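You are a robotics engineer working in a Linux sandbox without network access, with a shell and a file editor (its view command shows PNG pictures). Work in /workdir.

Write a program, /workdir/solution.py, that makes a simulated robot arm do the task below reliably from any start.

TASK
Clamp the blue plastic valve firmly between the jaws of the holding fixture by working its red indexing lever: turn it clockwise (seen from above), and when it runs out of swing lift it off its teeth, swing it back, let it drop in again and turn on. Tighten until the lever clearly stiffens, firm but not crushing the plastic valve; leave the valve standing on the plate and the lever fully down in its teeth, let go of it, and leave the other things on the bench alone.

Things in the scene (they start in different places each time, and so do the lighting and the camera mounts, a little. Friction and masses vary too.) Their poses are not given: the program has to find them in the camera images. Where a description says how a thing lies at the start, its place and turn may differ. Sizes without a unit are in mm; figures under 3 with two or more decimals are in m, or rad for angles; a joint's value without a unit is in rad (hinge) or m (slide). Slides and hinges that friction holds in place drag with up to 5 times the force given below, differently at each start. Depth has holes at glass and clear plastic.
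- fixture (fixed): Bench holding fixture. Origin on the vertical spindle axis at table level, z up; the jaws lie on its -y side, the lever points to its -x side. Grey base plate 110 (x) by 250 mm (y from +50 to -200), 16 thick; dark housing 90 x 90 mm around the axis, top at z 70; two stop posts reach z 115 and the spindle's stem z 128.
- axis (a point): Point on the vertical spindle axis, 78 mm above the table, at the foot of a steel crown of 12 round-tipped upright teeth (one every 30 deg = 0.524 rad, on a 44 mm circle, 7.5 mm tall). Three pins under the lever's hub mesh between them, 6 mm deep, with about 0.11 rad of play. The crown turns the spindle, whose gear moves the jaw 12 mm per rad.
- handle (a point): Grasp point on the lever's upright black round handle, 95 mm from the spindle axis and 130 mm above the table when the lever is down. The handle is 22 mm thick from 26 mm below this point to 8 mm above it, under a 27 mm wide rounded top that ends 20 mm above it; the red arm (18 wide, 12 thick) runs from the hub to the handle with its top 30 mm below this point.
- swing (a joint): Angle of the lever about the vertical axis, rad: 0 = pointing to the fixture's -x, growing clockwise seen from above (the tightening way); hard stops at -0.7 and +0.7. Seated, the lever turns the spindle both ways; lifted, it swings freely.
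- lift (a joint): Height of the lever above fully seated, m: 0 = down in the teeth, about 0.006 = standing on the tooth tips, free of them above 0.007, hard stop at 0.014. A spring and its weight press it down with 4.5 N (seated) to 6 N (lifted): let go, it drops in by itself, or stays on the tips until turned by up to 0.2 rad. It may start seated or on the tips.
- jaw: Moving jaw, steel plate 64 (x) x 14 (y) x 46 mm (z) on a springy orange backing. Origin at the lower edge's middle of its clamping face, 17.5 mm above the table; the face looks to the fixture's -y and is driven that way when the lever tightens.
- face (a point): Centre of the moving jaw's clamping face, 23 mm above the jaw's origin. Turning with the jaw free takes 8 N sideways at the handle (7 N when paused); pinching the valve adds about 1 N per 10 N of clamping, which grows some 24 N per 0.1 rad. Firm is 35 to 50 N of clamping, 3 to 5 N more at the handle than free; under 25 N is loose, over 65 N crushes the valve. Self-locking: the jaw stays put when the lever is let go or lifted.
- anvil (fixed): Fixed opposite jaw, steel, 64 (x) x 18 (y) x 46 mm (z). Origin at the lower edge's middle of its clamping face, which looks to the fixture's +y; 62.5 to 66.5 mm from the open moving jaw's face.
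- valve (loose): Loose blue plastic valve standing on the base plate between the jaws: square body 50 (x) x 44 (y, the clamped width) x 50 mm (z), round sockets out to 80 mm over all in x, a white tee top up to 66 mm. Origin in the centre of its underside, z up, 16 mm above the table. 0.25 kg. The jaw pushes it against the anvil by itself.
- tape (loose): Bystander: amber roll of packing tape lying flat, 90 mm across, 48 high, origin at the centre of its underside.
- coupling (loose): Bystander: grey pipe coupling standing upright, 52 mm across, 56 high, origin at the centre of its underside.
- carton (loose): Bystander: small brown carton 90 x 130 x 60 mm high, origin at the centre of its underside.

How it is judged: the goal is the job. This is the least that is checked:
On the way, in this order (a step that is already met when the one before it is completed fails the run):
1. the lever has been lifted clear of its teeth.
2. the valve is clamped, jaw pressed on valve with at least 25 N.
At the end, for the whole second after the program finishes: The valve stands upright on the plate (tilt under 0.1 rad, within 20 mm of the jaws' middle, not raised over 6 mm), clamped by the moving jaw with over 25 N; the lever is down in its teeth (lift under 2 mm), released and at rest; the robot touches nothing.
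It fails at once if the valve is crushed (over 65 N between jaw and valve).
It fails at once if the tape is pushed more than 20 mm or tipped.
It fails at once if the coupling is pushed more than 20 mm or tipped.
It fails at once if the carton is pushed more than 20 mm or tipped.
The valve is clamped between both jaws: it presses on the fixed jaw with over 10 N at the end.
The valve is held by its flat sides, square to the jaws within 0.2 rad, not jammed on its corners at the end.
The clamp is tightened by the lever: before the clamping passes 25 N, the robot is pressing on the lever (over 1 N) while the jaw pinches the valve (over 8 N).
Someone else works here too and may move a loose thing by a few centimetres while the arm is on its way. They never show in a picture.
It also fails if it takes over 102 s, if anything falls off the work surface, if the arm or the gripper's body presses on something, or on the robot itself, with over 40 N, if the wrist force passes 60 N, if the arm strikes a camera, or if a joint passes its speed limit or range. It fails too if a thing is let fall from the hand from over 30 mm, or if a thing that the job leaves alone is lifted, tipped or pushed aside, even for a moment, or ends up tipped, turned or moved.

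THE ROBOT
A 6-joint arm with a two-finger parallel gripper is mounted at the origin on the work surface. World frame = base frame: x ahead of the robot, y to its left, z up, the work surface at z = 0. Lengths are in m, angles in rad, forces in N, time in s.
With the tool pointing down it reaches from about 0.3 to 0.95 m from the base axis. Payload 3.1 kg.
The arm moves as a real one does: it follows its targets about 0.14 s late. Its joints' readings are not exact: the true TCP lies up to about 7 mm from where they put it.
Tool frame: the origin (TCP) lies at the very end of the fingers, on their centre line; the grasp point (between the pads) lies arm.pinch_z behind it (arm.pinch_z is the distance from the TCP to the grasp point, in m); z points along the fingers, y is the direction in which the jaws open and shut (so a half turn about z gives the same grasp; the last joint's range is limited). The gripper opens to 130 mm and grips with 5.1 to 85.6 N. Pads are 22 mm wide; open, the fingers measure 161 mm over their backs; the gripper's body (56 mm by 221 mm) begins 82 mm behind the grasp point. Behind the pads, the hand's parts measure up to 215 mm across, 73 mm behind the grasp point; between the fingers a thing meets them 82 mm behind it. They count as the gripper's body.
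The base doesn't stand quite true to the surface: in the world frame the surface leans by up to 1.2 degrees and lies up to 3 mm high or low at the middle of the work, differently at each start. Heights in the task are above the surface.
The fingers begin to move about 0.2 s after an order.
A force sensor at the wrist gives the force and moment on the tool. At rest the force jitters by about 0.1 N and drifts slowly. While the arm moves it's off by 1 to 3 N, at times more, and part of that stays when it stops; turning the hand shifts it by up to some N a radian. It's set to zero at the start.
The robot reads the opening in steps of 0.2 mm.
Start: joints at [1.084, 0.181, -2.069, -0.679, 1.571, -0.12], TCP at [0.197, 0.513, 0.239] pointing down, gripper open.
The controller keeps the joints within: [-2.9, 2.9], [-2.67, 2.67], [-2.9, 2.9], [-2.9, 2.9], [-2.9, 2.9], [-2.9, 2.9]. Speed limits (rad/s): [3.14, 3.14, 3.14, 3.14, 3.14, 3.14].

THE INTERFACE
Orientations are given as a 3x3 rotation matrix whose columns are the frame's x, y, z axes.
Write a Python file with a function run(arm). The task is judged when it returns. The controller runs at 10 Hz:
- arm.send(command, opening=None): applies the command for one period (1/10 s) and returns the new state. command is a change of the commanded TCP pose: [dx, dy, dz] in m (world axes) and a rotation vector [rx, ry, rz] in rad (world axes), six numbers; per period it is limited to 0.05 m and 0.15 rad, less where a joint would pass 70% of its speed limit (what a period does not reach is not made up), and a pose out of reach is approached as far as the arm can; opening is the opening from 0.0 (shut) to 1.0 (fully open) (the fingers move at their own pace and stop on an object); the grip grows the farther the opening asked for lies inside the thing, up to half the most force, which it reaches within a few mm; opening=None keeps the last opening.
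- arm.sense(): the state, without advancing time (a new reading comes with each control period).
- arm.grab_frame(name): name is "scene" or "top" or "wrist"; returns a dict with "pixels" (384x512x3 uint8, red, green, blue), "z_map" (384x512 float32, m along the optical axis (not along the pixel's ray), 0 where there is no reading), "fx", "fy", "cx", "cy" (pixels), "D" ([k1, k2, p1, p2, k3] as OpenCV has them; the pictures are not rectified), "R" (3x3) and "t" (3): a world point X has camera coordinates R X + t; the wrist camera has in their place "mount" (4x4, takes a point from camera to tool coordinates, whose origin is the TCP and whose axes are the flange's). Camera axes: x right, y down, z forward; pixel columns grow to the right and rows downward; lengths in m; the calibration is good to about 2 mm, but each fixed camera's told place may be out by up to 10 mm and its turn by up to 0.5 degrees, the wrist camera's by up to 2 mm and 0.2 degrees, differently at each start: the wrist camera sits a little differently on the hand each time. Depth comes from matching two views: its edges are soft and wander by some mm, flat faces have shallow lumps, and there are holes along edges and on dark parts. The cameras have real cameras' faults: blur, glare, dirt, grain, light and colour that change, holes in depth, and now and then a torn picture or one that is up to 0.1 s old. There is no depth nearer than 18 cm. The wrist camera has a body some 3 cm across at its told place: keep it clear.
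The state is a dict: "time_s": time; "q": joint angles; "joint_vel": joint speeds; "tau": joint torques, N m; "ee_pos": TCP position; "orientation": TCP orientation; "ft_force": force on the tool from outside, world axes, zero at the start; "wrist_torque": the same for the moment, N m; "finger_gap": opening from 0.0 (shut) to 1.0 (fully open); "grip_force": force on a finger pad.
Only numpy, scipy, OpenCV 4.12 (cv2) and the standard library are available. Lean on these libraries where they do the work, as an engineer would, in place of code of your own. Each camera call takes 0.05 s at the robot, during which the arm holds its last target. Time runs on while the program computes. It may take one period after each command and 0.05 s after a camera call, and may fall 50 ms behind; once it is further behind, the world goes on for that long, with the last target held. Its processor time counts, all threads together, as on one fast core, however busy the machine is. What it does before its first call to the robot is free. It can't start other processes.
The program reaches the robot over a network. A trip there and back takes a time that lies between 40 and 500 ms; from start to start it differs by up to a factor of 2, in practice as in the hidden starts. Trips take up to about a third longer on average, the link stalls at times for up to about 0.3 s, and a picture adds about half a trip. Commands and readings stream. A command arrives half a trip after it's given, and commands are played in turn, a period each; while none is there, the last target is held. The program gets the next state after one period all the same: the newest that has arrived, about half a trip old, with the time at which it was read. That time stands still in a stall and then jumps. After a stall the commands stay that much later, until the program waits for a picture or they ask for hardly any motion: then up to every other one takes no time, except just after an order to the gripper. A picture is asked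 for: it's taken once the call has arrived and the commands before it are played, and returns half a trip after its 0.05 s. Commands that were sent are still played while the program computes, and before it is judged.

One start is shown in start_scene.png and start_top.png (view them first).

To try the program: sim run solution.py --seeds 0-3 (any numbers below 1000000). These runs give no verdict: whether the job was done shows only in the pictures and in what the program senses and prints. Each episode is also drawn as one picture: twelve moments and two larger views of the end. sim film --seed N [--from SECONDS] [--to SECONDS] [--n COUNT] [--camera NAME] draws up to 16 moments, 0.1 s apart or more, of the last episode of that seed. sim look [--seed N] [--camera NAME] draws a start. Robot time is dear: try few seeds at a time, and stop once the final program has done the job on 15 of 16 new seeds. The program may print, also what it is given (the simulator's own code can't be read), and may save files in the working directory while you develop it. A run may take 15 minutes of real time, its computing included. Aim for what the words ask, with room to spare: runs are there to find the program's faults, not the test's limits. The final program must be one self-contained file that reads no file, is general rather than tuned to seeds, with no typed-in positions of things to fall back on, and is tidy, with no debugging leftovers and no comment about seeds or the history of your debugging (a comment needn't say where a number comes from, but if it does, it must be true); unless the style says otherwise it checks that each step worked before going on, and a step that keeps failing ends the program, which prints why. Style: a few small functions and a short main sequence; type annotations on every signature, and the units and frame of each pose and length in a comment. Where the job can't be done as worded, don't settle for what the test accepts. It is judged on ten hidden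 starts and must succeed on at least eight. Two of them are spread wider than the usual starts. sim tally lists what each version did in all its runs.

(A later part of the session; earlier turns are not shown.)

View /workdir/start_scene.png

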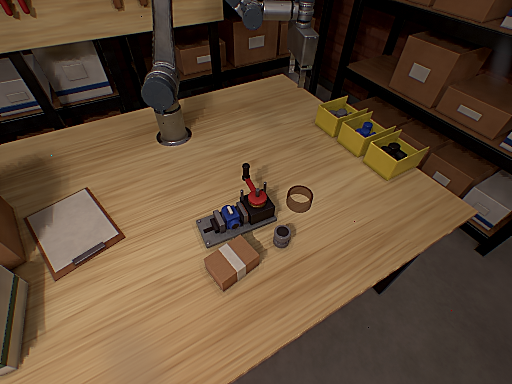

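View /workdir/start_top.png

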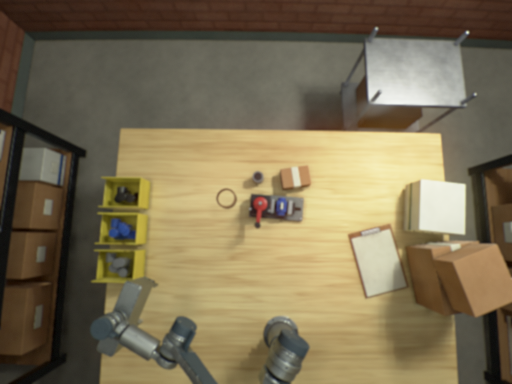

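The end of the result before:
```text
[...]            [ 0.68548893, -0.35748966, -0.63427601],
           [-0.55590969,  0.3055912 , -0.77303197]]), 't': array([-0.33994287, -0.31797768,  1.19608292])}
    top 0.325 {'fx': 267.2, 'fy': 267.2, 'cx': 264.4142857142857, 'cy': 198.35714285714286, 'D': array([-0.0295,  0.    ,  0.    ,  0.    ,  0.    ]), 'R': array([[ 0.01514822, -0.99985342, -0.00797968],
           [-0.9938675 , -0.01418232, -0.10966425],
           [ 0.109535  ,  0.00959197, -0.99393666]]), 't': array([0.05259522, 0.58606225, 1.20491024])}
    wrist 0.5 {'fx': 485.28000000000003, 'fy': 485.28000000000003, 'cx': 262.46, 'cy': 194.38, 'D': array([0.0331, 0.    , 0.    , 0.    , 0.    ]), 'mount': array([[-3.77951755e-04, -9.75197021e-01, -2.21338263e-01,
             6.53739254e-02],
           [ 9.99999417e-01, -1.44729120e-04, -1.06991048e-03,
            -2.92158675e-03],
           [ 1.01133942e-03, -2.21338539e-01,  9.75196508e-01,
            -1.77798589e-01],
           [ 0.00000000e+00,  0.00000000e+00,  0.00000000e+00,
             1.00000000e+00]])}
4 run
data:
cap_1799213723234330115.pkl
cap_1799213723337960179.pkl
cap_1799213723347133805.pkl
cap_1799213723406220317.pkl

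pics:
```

```bash
cd /workdir; cat > dev/v.py <<'E'
import pickle,glob,cv2,numpy as np
rows=[]
for p in sorted(glob.glob('data/cap_*.pkl')):
    o=pickle.load(open(p,'rb')); r=[]
    for n,(x,y) in (('scene',(170,140)),('top',(190,130))):
        f=o[n]; im=f['pixels'][y:y+160,x:x+160,::-1]; z=f['z_map'][y:y+160,x:x+160]
        v,u=np.mgrid[y:y+160,x:x+160]
        P=np.dstack([(u-f['cx'])/f['fx']*z,(v-f['cy'])/f['fy']*z,z]); W=(P-f['t'])@f['R']
        h=cv2.applyColorMap(np.clip((W[...,2]+.02)/.18*255,0,255).astype('u1'),cv2.COLORMAP_JET);h[z==0]=0
        r+=[im,h]
    rows.append(np.hstack(r))
cv2.imwrite('pics/a.png',cv2.resize(np.vstack(rows),None,fx=2.5,fy=2.5,interpolation=cv2.INTER_CUBIC))
cv2.imwrite('pics/b.png',o['wrist']['pixels'][...,::-1])
E
python3 dev/v.py; for s in 4 5 6 7 8 9; do sim look --seed $s --camera top; done
```

View /workdir/pics/a.png

View /workdir/pics/b.png

```text
picture: /workdir/pics/look_1.png
picture: /workdir/pics/look_2.png
picture: /workdir/pics/look_3.png
picture: /workdir/pics/look_4.png
picture: /workdir/pics/look_5.png
picture: /workdir/pics/look_6.png
```

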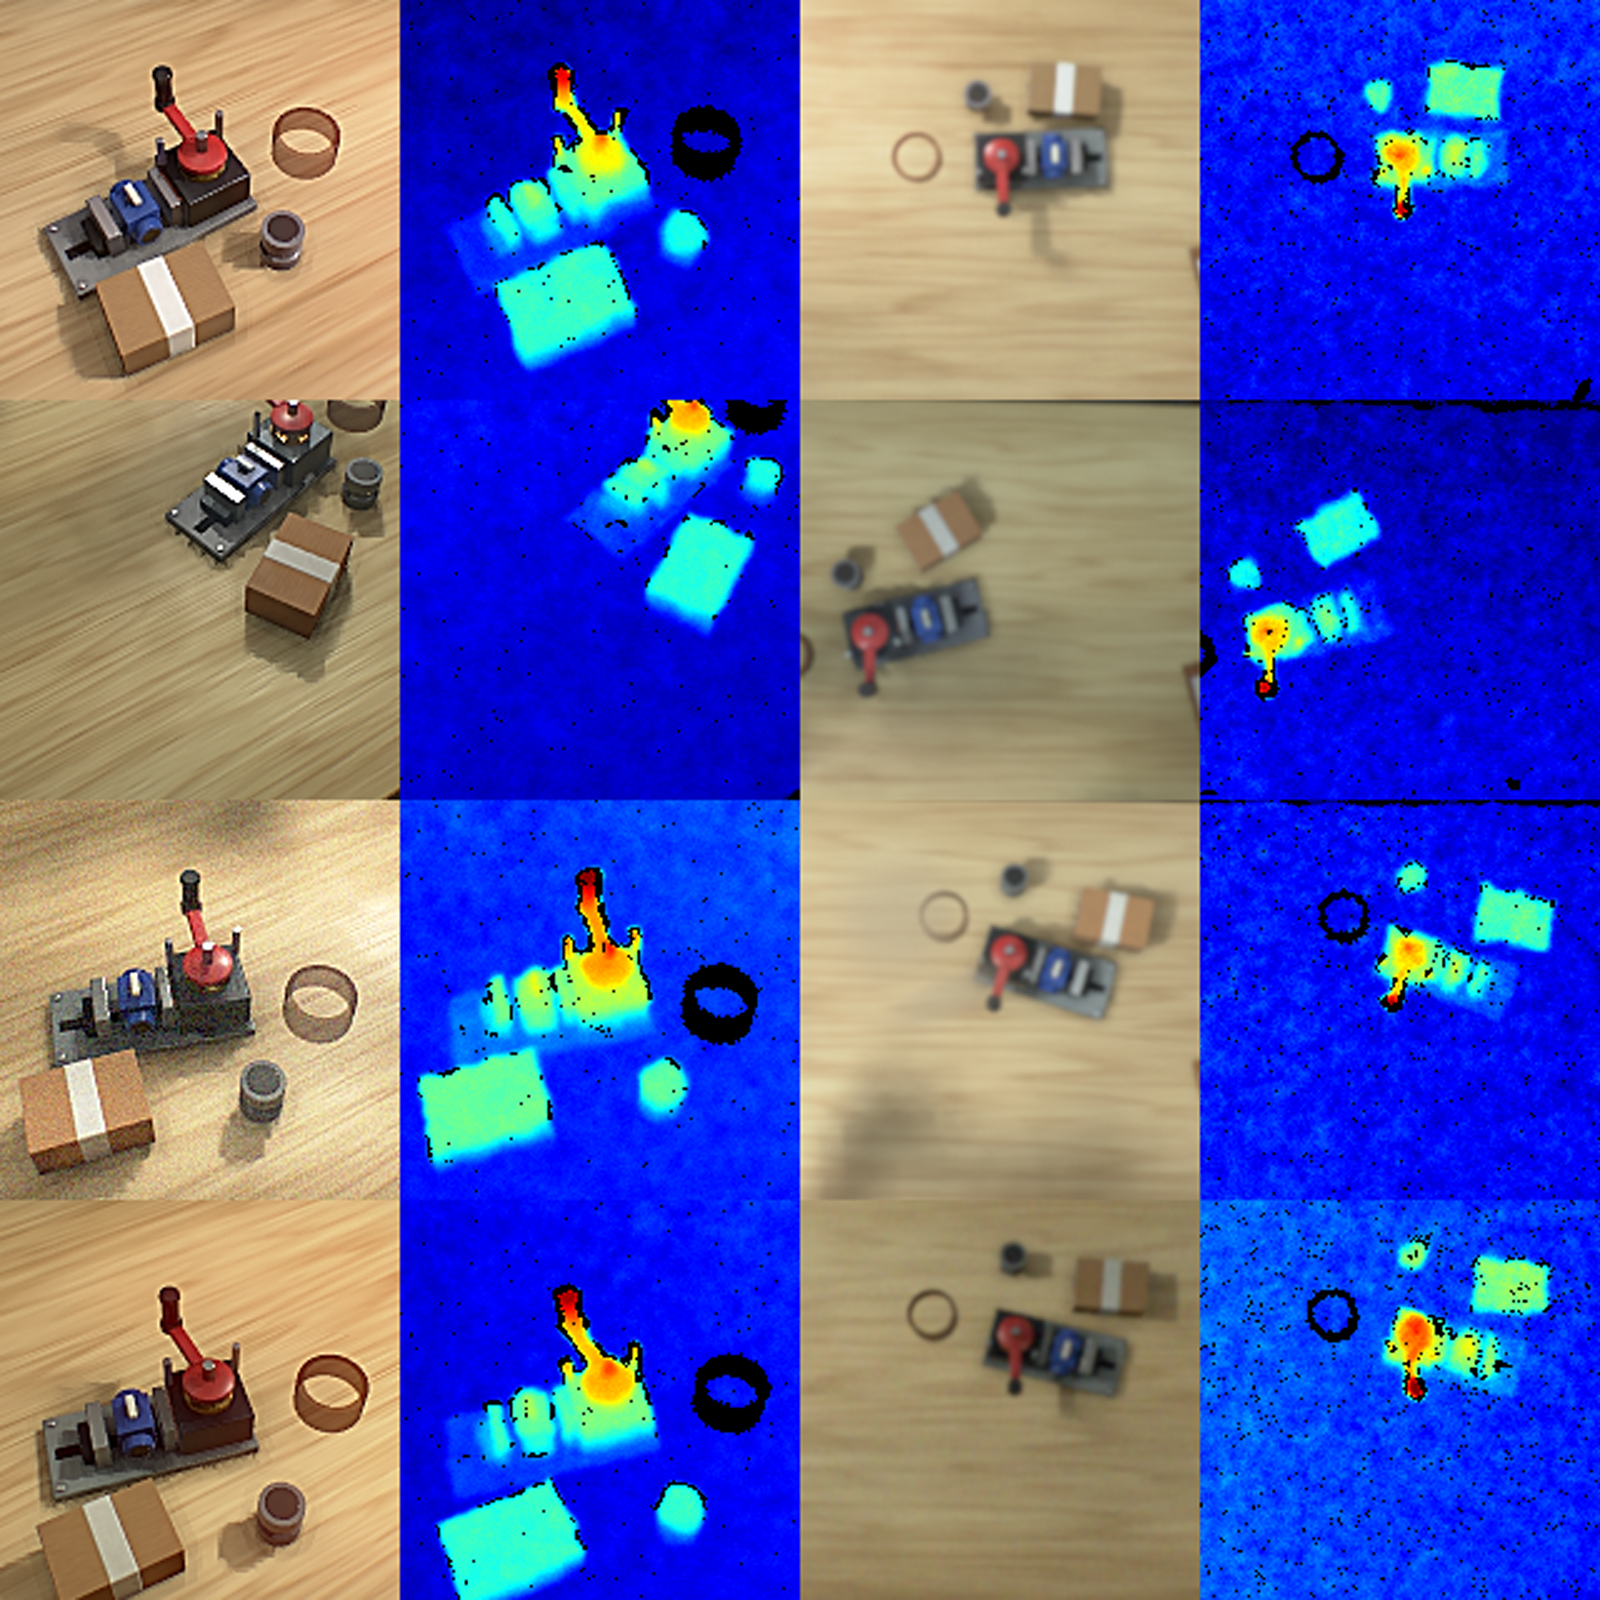

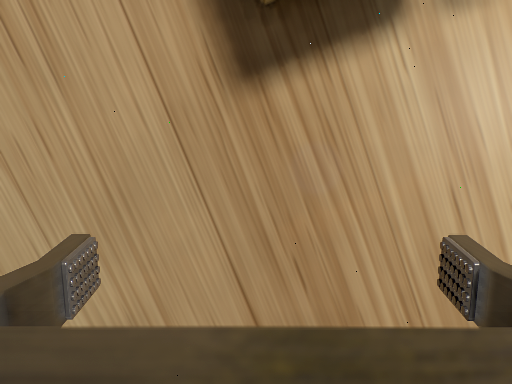

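```bash
cd /workdir; python3 -c "
import cv2,numpy as np
I=[cv2.imread('pics/look_%d.png'%i) for i in range(1,7)];print(I[0].shape)
I=[cv2.resize(i,(512,384))[110:330,100:420] for i in I]
cv2.imwrite('pics/a.png',cv2.resize(np.vstack([np.hstack(I[:3]),np.hstack(I[3:])]),None,fx=1.7,fy=1.7))"
```

View /workdir/pics/a.png

```text
(384, 512, 3)
```

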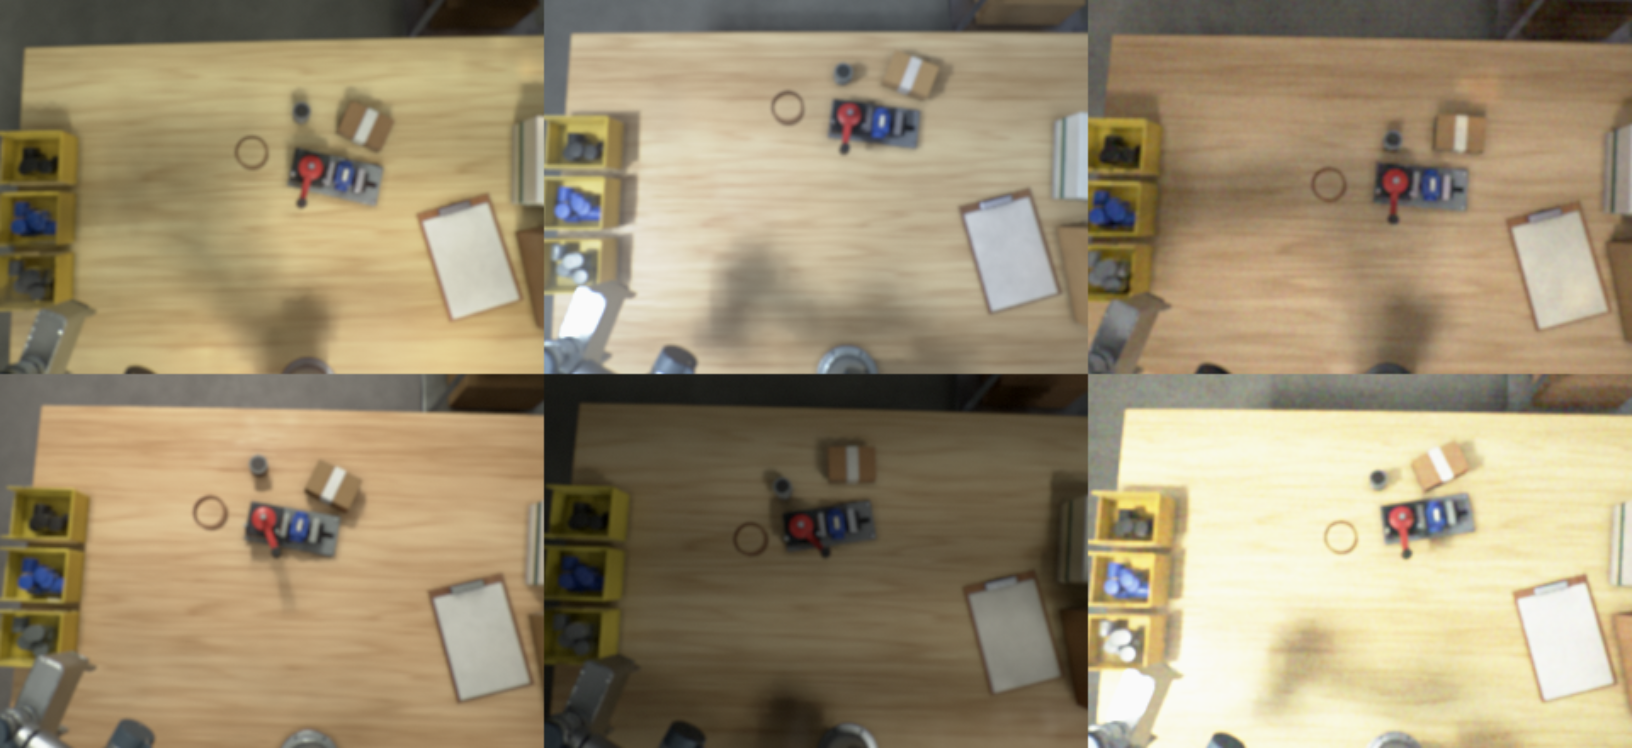

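```bash
cd /workdir; cat > dev/cap2.py <<'E'
import numpy as np, pickle, time, cv2
from scipy.spatial.transform import Rotation as Rot
def cloud(f,s=None):
    v,u=np.mgrid[:384,:512].astype('f4')
    K=np.array([[f['fx'],0,f['cx']],[0,f['fy'],f['cy']],[0,0,1]])
    n=cv2.undistortPoints(np.dstack([u,v]).reshape(-1,1,2),K,f['D']).reshape(384,512,2)
    P=np.dstack([n,np.ones((384,512))])*f['z_map'][...,None]
    return (P-f['t'])@f['R']
def down(y): return np.array([[np.cos(y),np.sin(y),0],[np.sin(y),-np.cos(y),0],[0,0,-1]])
def run(arm):
    s=arm.sense(); out={'log':[],'views':[]}
    f=arm.grab_frame('top'); out['top']=f; out['scene']=arm.grab_frame('scene'); W=cloud(f); c=f['pixels'].astype('f4')
    m=(c[...,0]>1.7*c[...,1])&(c[...,0]>1.5*c[...,2])&(W[...,2]>.06)&(W[...,2]<.14)&(f['z_map']>0)&(W[...,0]>.3)&(W[...,0]<.95)&(abs(W[...,1])<.45)
    hub=np.median(W[m],0); print(hub,m.sum())
    cur=[s['ee_pos'].copy(),s['orientation'].copy()]
    def step(p,R,tag):
        s=arm.send(np.r_[p-cur[0],Rot.from_matrix(R@cur[1].T).as_rotvec()]); cur[:]=p,R
        out['log'].append((tag,p,R,s)); return s
    def go(p,R,T,tag,lin=False):
        p0,R0=cur; rv=Rot.from_matrix(R@R0.T).as_rotvec(); n=int(T*10)
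        for i in range(1,n+1):
            a=i/n if lin else (1-np.cos(np.pi*i/n))/2
            step(p0+a*(p-p0),Rot.from_rotvec(a*rv).as_matrix()@R0,tag)
        for i in range(10): s=step(p,R,'hold')
        return s
    for d,T in (((-.03,-.05,.23),3.5),((-.0,-.10,.17),1)):
        p=np.array([hub[0]+d[0],hub[1]+d[1],d[2]+.02])
        s=go(p,down(0),T,'go'); print(s['ee_pos']-p)
        out['views'].append((arm.grab_frame('wrist'),arm.sense()))
    p=p+[-.05,0,0.02]; go(p,down(0),1,'go')
    go(p+[0,.06,0],down(0),1.5,'a',True); go(p+[0,.08,0],down(0),2,'b',True); go(p+[0,.14,0],down(-.6),2,'c',True)
    pickle.dump(out,open('/workdir/data/c2_%d.pkl'%(time.time_ns()),'wb'))
E
sim run dev/cap2.py --seeds 7-9
cat > dev/v2.py <<'E'
import pickle,glob,cv2,numpy as np,sys
sys.path.insert(0,'dev'); from cap2 import cloud
rows=[]
for p in sorted(glob.glob('data/c2_*.pkl')):
    o=pickle.load(open(p,'rb')); r=[]
    for f,s in o['views']:
        T=np.eye(4);T[:3,:3]=s['orientation'];T[:3,3]=s['ee_pos'];T=np.linalg.inv(T@f['mount']);f['R']=T[:3,:3];f['t']=T[:3,3]
        W=cloud(f);h=cv2.applyColorMap(np.clip((W[...,2]+.01)/.17*255,0,255).astype('u1'),cv2.COLORMAP_JET);h[f['z_map']==0]=0
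        r+=[f['pixels'][...,::-1],h]
    rows.append(np.hstack(r))
cv2.imwrite('pics/a.png',np.vstack(rows))
E
python3 dev/v2.py; python3 -c "import matplotlib; print(matplotlib.__version__)"
```

View /workdir/pics/a.png

```text
seed 7: ran (19.27 s)
  peaks (forces smoothed over 0.04 s; joint_speed as a share of its limit): {'wrist_N': 2.75, 'joint_speed': 0.17}
  printed:
    [0.60547354 0.1180154  0.09570074] 186
    [-0.00079215  0.0011255   0.00052359]
    [-0.00073606  0.00107433  0.00057504]
seed 8: ran (19.72 s)
  peaks (forces smoothed over 0.04 s; joint_speed as a share of its limit): {'wrist_N': 3.72, 'joint_speed': 0.19}
  printed:
    [0.5867232  0.12065294 0.09175952] 212
    [0.00248079 0.00172205 0.00238438]
    [0.00252676 0.00150757 0.00241351]
seed 9: ran (19.44 s)
  peaks (forces smoothed over 0.04 s; joint_speed as a share of its limit): {'wrist_N': 1.16, 'joint_speed': 0.21}
  printed:
    [ 0.62807762 -0.00389625  0.09492165] 175
    [0.00175638 0.00195554 0.00238931]
    [0.00179595 0.00192999 0.00243536]
seed 7 drawn, picture: /workdir/pics/film_7_7.png
seed 8 drawn, picture: /workdir/pics/film_7_8.png
seed 9 drawn, picture: /workdir/pics/film_7_9.png
3 run
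Traceback (most recent call last):
  File "<string>", line 1, in <module>
    import matplotlib; print(matplotlib.__version__)
    ^^^^^^^^^^^^^^^^^
ModuleNotFoundError: No module named 'matplotlib'
```

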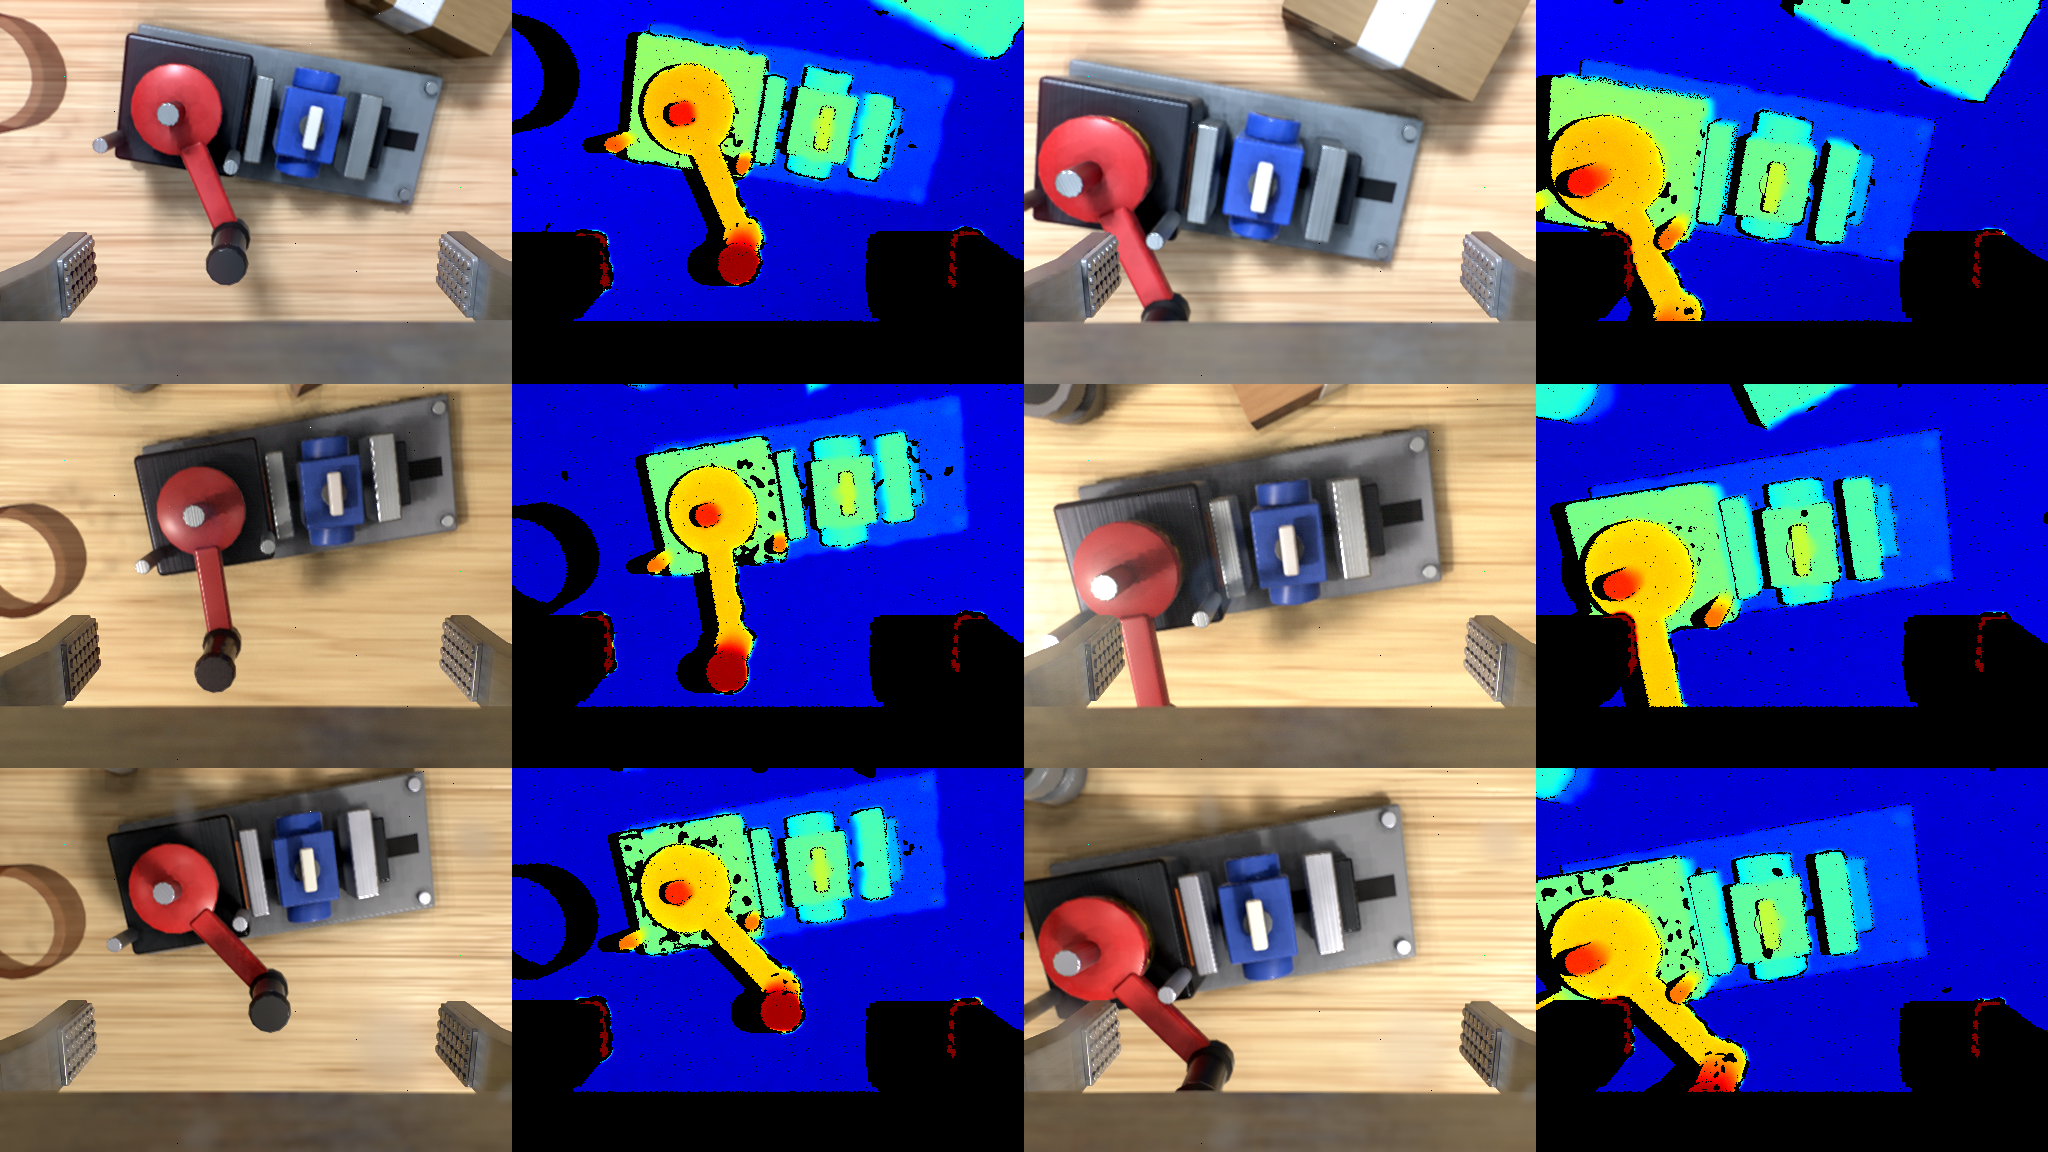

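```bash
cd /workdir; cat > dev/pl.py <<'E'
import cv2,numpy as np
COL=[(0,0,220),(0,150,0),(220,0,0),(0,140,220),(160,0,160),(0,0,0)]
def plot(x,ys,w=1600,h=300,title='',dots=False,yl=None):
    im=np.full((h,w,3),255,'u1'); ys=[np.asarray(y,float) for y in ys]; x=np.asarray(x,float)
    lo,hi=yl or (min(np.nanmin(y) for y in ys),max(np.nanmax(y) for y in ys)); hi+=1e-9
    X=lambda a:(50+(a-x.min())/(np.ptp(x)+1e-9)*(w-60)); Y=lambda a:(h-20-(a-lo)/(hi-lo)*(h-30))
    def ticks(a,b,n):
        s=10**np.floor(np.log10((b-a)/n)); s*=[k for k in (1,2,5,10) if (b-a)/(s*k)<=n][0]; return np.arange(np.ceil(a/s),np.floor(b/s)+1)*s
    for t in ticks(lo,hi,12): cv2.line(im,(50,int(Y(t))),(w,int(Y(t))),(220,)*3); cv2.putText(im,'%g'%t,(2,int(Y(t))+4),0,.4,(0,0,0))
    for t in ticks(x.min(),x.max(),w//60): cv2.line(im,(int(X(t)),0),(int(X(t)),h-20),(220,)*3); cv2.putText(im,'%g'%t,(int(X(t))-8,h-5),0,.4,(0,0,0))
    for y,c in zip(ys,COL):
        P=np.c_[X(x),Y(y)][np.isfinite(y)].astype('i4')
        if dots:
            for p in P: cv2.circle(im,tuple(map(int,p)),2,c,-1)
        else: cv2.polylines(im,[P],False,c,1,cv2.LINE_AA)
    cv2.putText(im,title,(60,15),0,.5,(0,0,0)); return im
E
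cat > dev/v3.py <<'E'
import pickle,glob,cv2,numpy as np,sys
sys.path.insert(0,'dev'); from pl import plot; from cap2 import cloud
R=[];O=[]
for p in sorted(glob.glob('data/c2_*.pkl')):
    o=pickle.load(open(p,'rb')); L=o['log']
    t=[l[3]['time_s'] for l in L]; F=np.array([l[3]['ft_force'] for l in L]); P=np.array([l[3]['ee_pos'] for l in L])
    M=np.array([l[3]['wrist_torque'] for l in L])
    R.append(plot(t,list(F.T)+[P[:,1]*10-1],yl=(-4,4),h=260)); R.append(plot(t,list(M.T),h=160))
    f,s=o['views'][0]
    T=np.eye(4);T[:3,:3]=s['orientation'];T[:3,3]=s['ee_pos'];T=np.linalg.inv(T@f['mount']);f['R']=T[:3,:3];f['t']=T[:3,3]
    W=cloud(f);ok=f['z_map']>0
    m=ok&(abs(W[...,2])<.015)
    for k in (.006,.003,.002):
        c=np.linalg.lstsq(np.c_[W[m][:,:2],np.ones(m.sum())],W[m][:,2],rcond=None)[0]; H=W[...,2]-W[...,:2]@c[:2]-c[2]; m=ok&(abs(H)<k)
    print(c,H[m].std())
    h,e=np.histogram(H[ok]*1000,np.arange(10,170,1)); print([(int(a),int(b)) for a,b in zip(e,h) if b>120])
cv2.imwrite('pics/a.png',np.vstack(R))
cv2.imwrite('pics/b.png',cv2.resize(o['views'][0][0]['pixels'][...,::-1],None,fx=3,fy=3,interpolation=cv2.INTER_CUBIC))
E
python3 dev/v3.py
```

View /workdir/pics/a.png

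View /workdir/pics/b.png

```text
[ 0.02028234  0.01722651 -0.0070079 ] 0.000824209380672912
[(10, 301), (11, 304), (12, 347), (13, 506), (14, 1381), (15, 3428), (16, 3610), (17, 1476), (18, 496), (19, 327), (20, 205), (21, 147), (22, 164), (24, 123), (27, 127), (28, 129), (30, 126), (32, 131), (34, 138), (35, 155), (36, 152), (37, 130), (46, 129), (48, 133), (49, 152), (50, 155), (51, 148), (52, 205), (53, 217), (54, 251), (55, 296), (56, 355), (57, 472), (58, 985), (59, 1864), (60, 1795), (61, 1194), (62, 963), (63, 907), (64, 832), (65, 1176), (66, 1030), (67, 474), (68, 917), (69, 2382), (70, 2338), (71, 723), (72, 160), (81, 184), (82, 145), (94, 144), (95, 298), (96, 632), (97, 862), (98, 1326), (99, 2043), (100, 1546), (101, 398), (114, 142), (127, 167), (128, 141), (148, 144), (149, 453), (150, 336)]
[ 0.00172909 -0.00819478  0.00386523] 0.0008237370290826495
[(10, 267), (11, 291), (12, 330), (13, 517), (14, 1666), (15, 3763), (16, 3496), (17, 1302), (18, 458), (19, 279), (20, 201), (21, 142), (22, 129), (34, 138), (35, 164), (36, 121), (48, 122), (49, 122), (50, 122), (51, 122), (52, 163), (53, 195), (54, 202), (55, 255), (56, 270), (57, 367), (58, 353), (59, 286), (60, 408), (61, 921), (62, 1126), (63, 873), (64, 875), (65, 1187), (66, 885), (67, 393), (68, 933), (69, 2256), (70, 1929), (71, 575), (72, 157), (80, 163), (81, 179), (94, 166), (95, 312), (96, 623), (97, 916), (98, 1306), (99, 1885), (100, 1362), (101, 286), (127, 137), (148, 215), (149, 481), (150, 322)]
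[ 0.00564559 -0.00089517  0.00068644] 0.00082668818890775
[(10, 242), (11, 304), (12, 295), (13, 427), (14, 1268), (15, 3387), (16, 3736), (17, 1659), (18, 578), (19, 363), (20, 239), (21, 189), (22, 168), (23, 132), (24, 142), (35, 158), (36, 198), (37, 138), (51, 133), (52, 156), (53, 162), (54, 198), (55, 219), (56, 270), (57, 366), (58, 371), (59, 326), (60, 463), (61, 965), (62, 1063), (63, 935), (64, 756), (65, 1164), (66, 1103), (67, 465), (68, 725), (69, 1850), (70, 1775), (71, 562), (72, 150), (80, 121), (81, 171), (82, 153), (94, 141), (95, 248), (96, 559), (97, 807), (98, 1139), (99, 1903), (100, 1747), (101, 487), (102, 122), (127, 122), (128, 152), (149, 368), (150, 460)]
```

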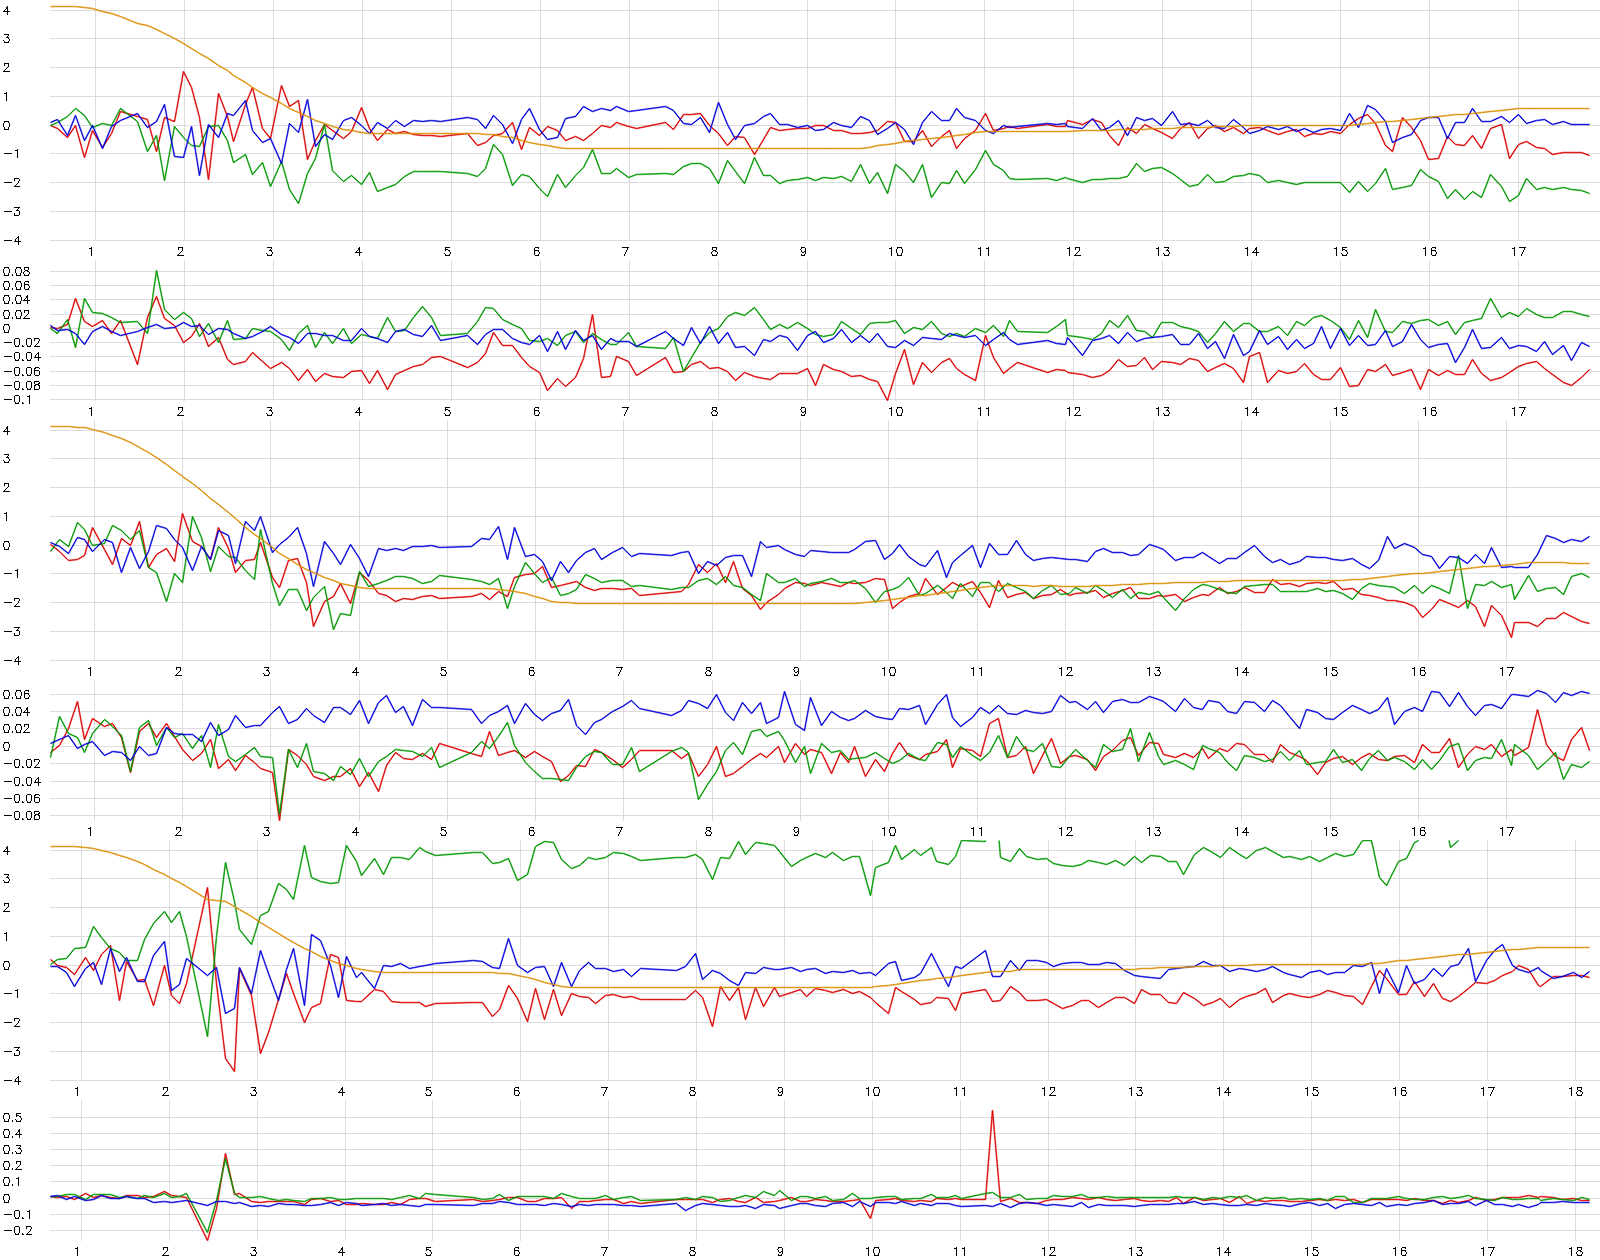

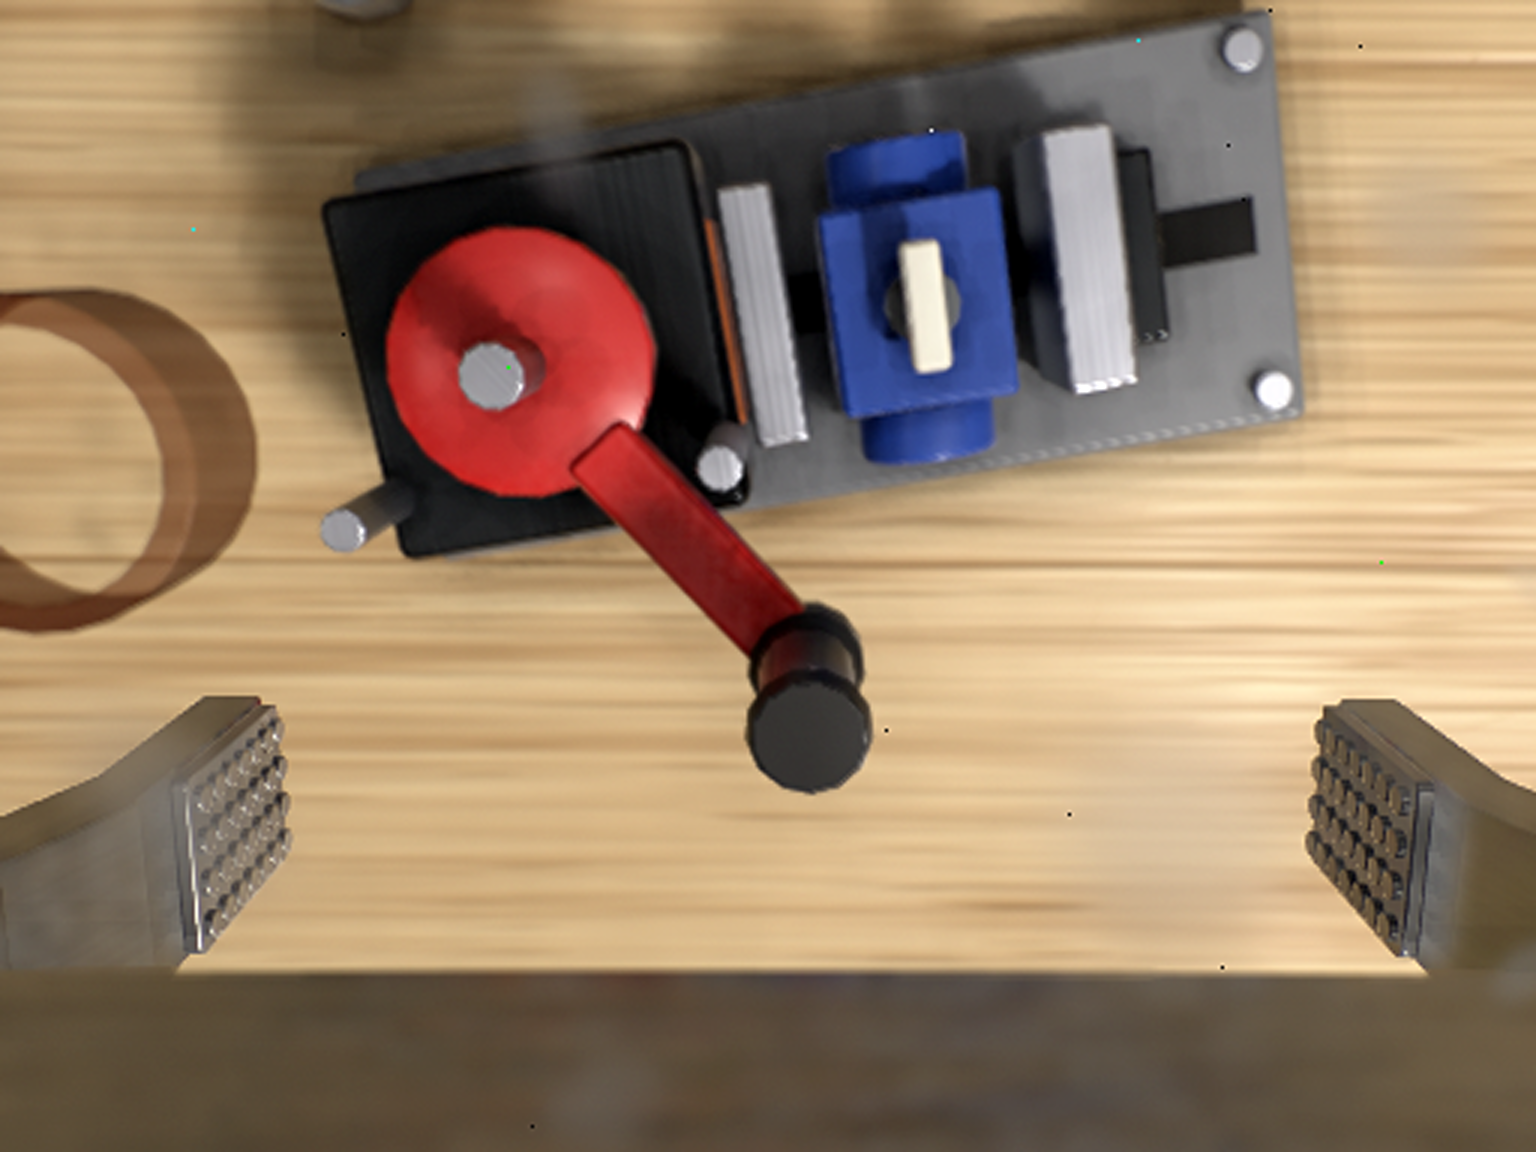

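```bash
cd /workdir; cat > dev/v4.py <<'E'
import pickle,glob,cv2,numpy as np,sys
sys.path.insert(0,'dev'); from pl import plot; from cap2 import cloud
from scipy.optimize import least_squares
R=[]
for p in sorted(glob.glob('data/c2_*.pkl')):
  o=pickle.load(open(p,'rb'));row=[]
  for f,s in o['views'][:1]:
    T=np.eye(4);T[:3,:3]=s['orientation'];T[:3,3]=s['ee_pos'];T=np.linalg.inv(T@f['mount']);f['R']=T[:3,:3];f['t']=T[:3,3]
    W=cloud(f);ok=f['z_map']>0
    m=ok&(abs(W[...,2])<.015)
    for k in (.006,.003,.002):
        c=np.linalg.lstsq(np.c_[W[m][:,:2],np.ones(m.sum())],W[m][:,2],rcond=None)[0]; H=W[...,2]-W[...,:2]@c[:2]-c[2]; m=ok&(abs(H)<k)
    n=np.r_[-c[:2],1];n/=np.linalg.norm(n); x=np.cross([0,1,0],n);x/=np.linalg.norm(x);B=np.c_[x,np.cross(n,x),n]
    P=(W-[0,0,c[2]])@B
    def blobs(m):
        k,l,st,_=cv2.connectedComponentsWithStats(m.astype('u1')); return [(st[i,4],np.round(P[l==i].mean(0)*1000,1)) for i in range(1,k) if st[i,4]>30]
    cap=blobs(ok&(H>.146)&(H<.16)); stem=blobs(ok&(H>.125)&(H<.131)); print(cap,stem,blobs(ok&(H>.112)&(H<.118)))
    im=f['pixels'].astype('f4'); red=(im[...,0]>1.6*im[...,1])&(im[...,0]>1.5*im[...,2])
    ax=max(stem,key=lambda b:b[0])[1]/1000
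    r=np.hypot(*(P[...,:2]-ax[:2]).transpose(2,0,1))
    print([ (k,round(np.median(H[ok&red&(abs(r-k/1000)<.001)])*1000,1)) for k in range(12,34,3)])
    best=max((np.sum((abs((Q:=(P[ok&(H>.009)][::5,:2]-ax[:2])@np.array([[np.cos(a),-np.sin(a)],[np.sin(a),np.cos(a)]]))[:,0])<.055)&(Q[:,1]>-.2)&(Q[:,1]<.05)),a) for a in np.arange(-.5,.5,.004))
    a=best[1];print('yaw',a,'len',np.linalg.norm(cap[0][1][:2]-ax[:2]*1000))
    for h in (.0635,.097):
        Y,X=np.meshgrid(np.arange(.06,-.21,-.00033),np.arange(.06,-.06,-.00033))
        G=np.dstack([ax[0]+X*np.cos(a)-Y*np.sin(a),ax[1]+X*np.sin(a)+Y*np.cos(a),X*0+h])@B.T+[0,0,c[2]]
        K=np.array([[f['fx'],0,f['cx']],[0,f['fy'],f['cy']],[0,0,1]])
        uv=cv2.projectPoints(G.reshape(-1,3),cv2.Rodrigues(f['R'])[0],f['t'],K,f['D'])[0].reshape(*X.shape,2).astype('f4')
        I=cv2.remap(f['pixels'][...,::-1].copy(),uv,None,cv2.INTER_CUBIC)
        for y in np.arange(.05,-.21,-.01): u=int((.06-y)/.00033); cv2.line(I,(u,0),(u,15),(0,255,0)); cv2.putText(I,'%d'%round(y*100),(u-8,28),0,.35,(0,255,0))
        cv2.drawMarker(I,(182,182),(0,255,0));cv2.circle(I,(182,182),int(.032/.00033),(0,255,0))
        row.append(I)
  R.append(np.hstack(row))
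cv2.imwrite('pics/a.png',np.vstack(R))
E
python3 dev/v4.py
```

View /workdir/pics/a.png

```text
[(np.int32(1089), array([538.7,  97.7, 149.5]))] [(np.int32(377), array([625.7, 131. , 127.6])), (np.int32(93), array([546.3,  95.6, 127.8]))] [(np.int32(32), array([627.7, 125.6, 114.8])), (np.int32(158), array([605.8, 176.6, 114.5])), (np.int32(124), array([591.8,  95.7, 114.5])), (np.int32(95), array([545.8,  96.2, 114.9]))]
[(12, np.float64(100.1)), (15, np.float64(100.2)), (18, np.float64(99.8)), (21, np.float64(98.9)), (24, np.float64(97.9)), (27, np.float64(96.5)), (30, np.float64(93.7)), (33, np.float64(99.2))]
yaw -0.1679999999999997 len 93.15519309195811
[(np.int32(1167), array([545.7, -20.4, 149.4]))] [(np.int32(311), array([638.2,  -8.1, 127.5])), (np.int32(78), array([552.9, -23. , 127.8]))] [(np.int32(41), array([639.7, -13. , 115.3])), (np.int32(100), array([618.5, -52.5, 114.1])), (np.int32(122), array([604.6,  29. , 114.1])), (np.int32(90), array([552. , -22.6, 114.9]))]
[(12, np.float64(100.1)), (15, np.float64(100.0)), (18, np.float64(99.7)), (21, np.float64(98.5)), (24, np.float64(97.6)), (27, np.float64(96.4)), (30, np.float64(94.1)), (33, np.float64(99.4))]
yaw 0.15600000000000058 len 93.3142004198718
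[(np.int32(1136), array([533.5,  71.9, 149.8]))] [(np.int32(355), array([601.7, 135.2, 127.8])), (np.int32(47), array([541.8,  73.4, 128. ]))] [(np.int32(37), array([604.2, 129.8, 115. ])), (np.int32(111), array([581.7,  90.7, 114.3])), (np.int32(128), array([568.9, 171.9, 114.7])), (np.int32(38), array([541. ,  75.9, 114.8])), (np.int32(32), array([538.7,  64.8, 114.7]))]
[(12, np.float64(100.3)), (15, np.float64(100.1)), (18, np.float64(99.9)), (21, np.float64(99.1)), (24, np.float64(98.1)), (27, np.float64(96.9)), (30, np.float64(92.8)), (33, np.float64(99.9))]
yaw 0.1680000000000006 len 93.04907307437298
```

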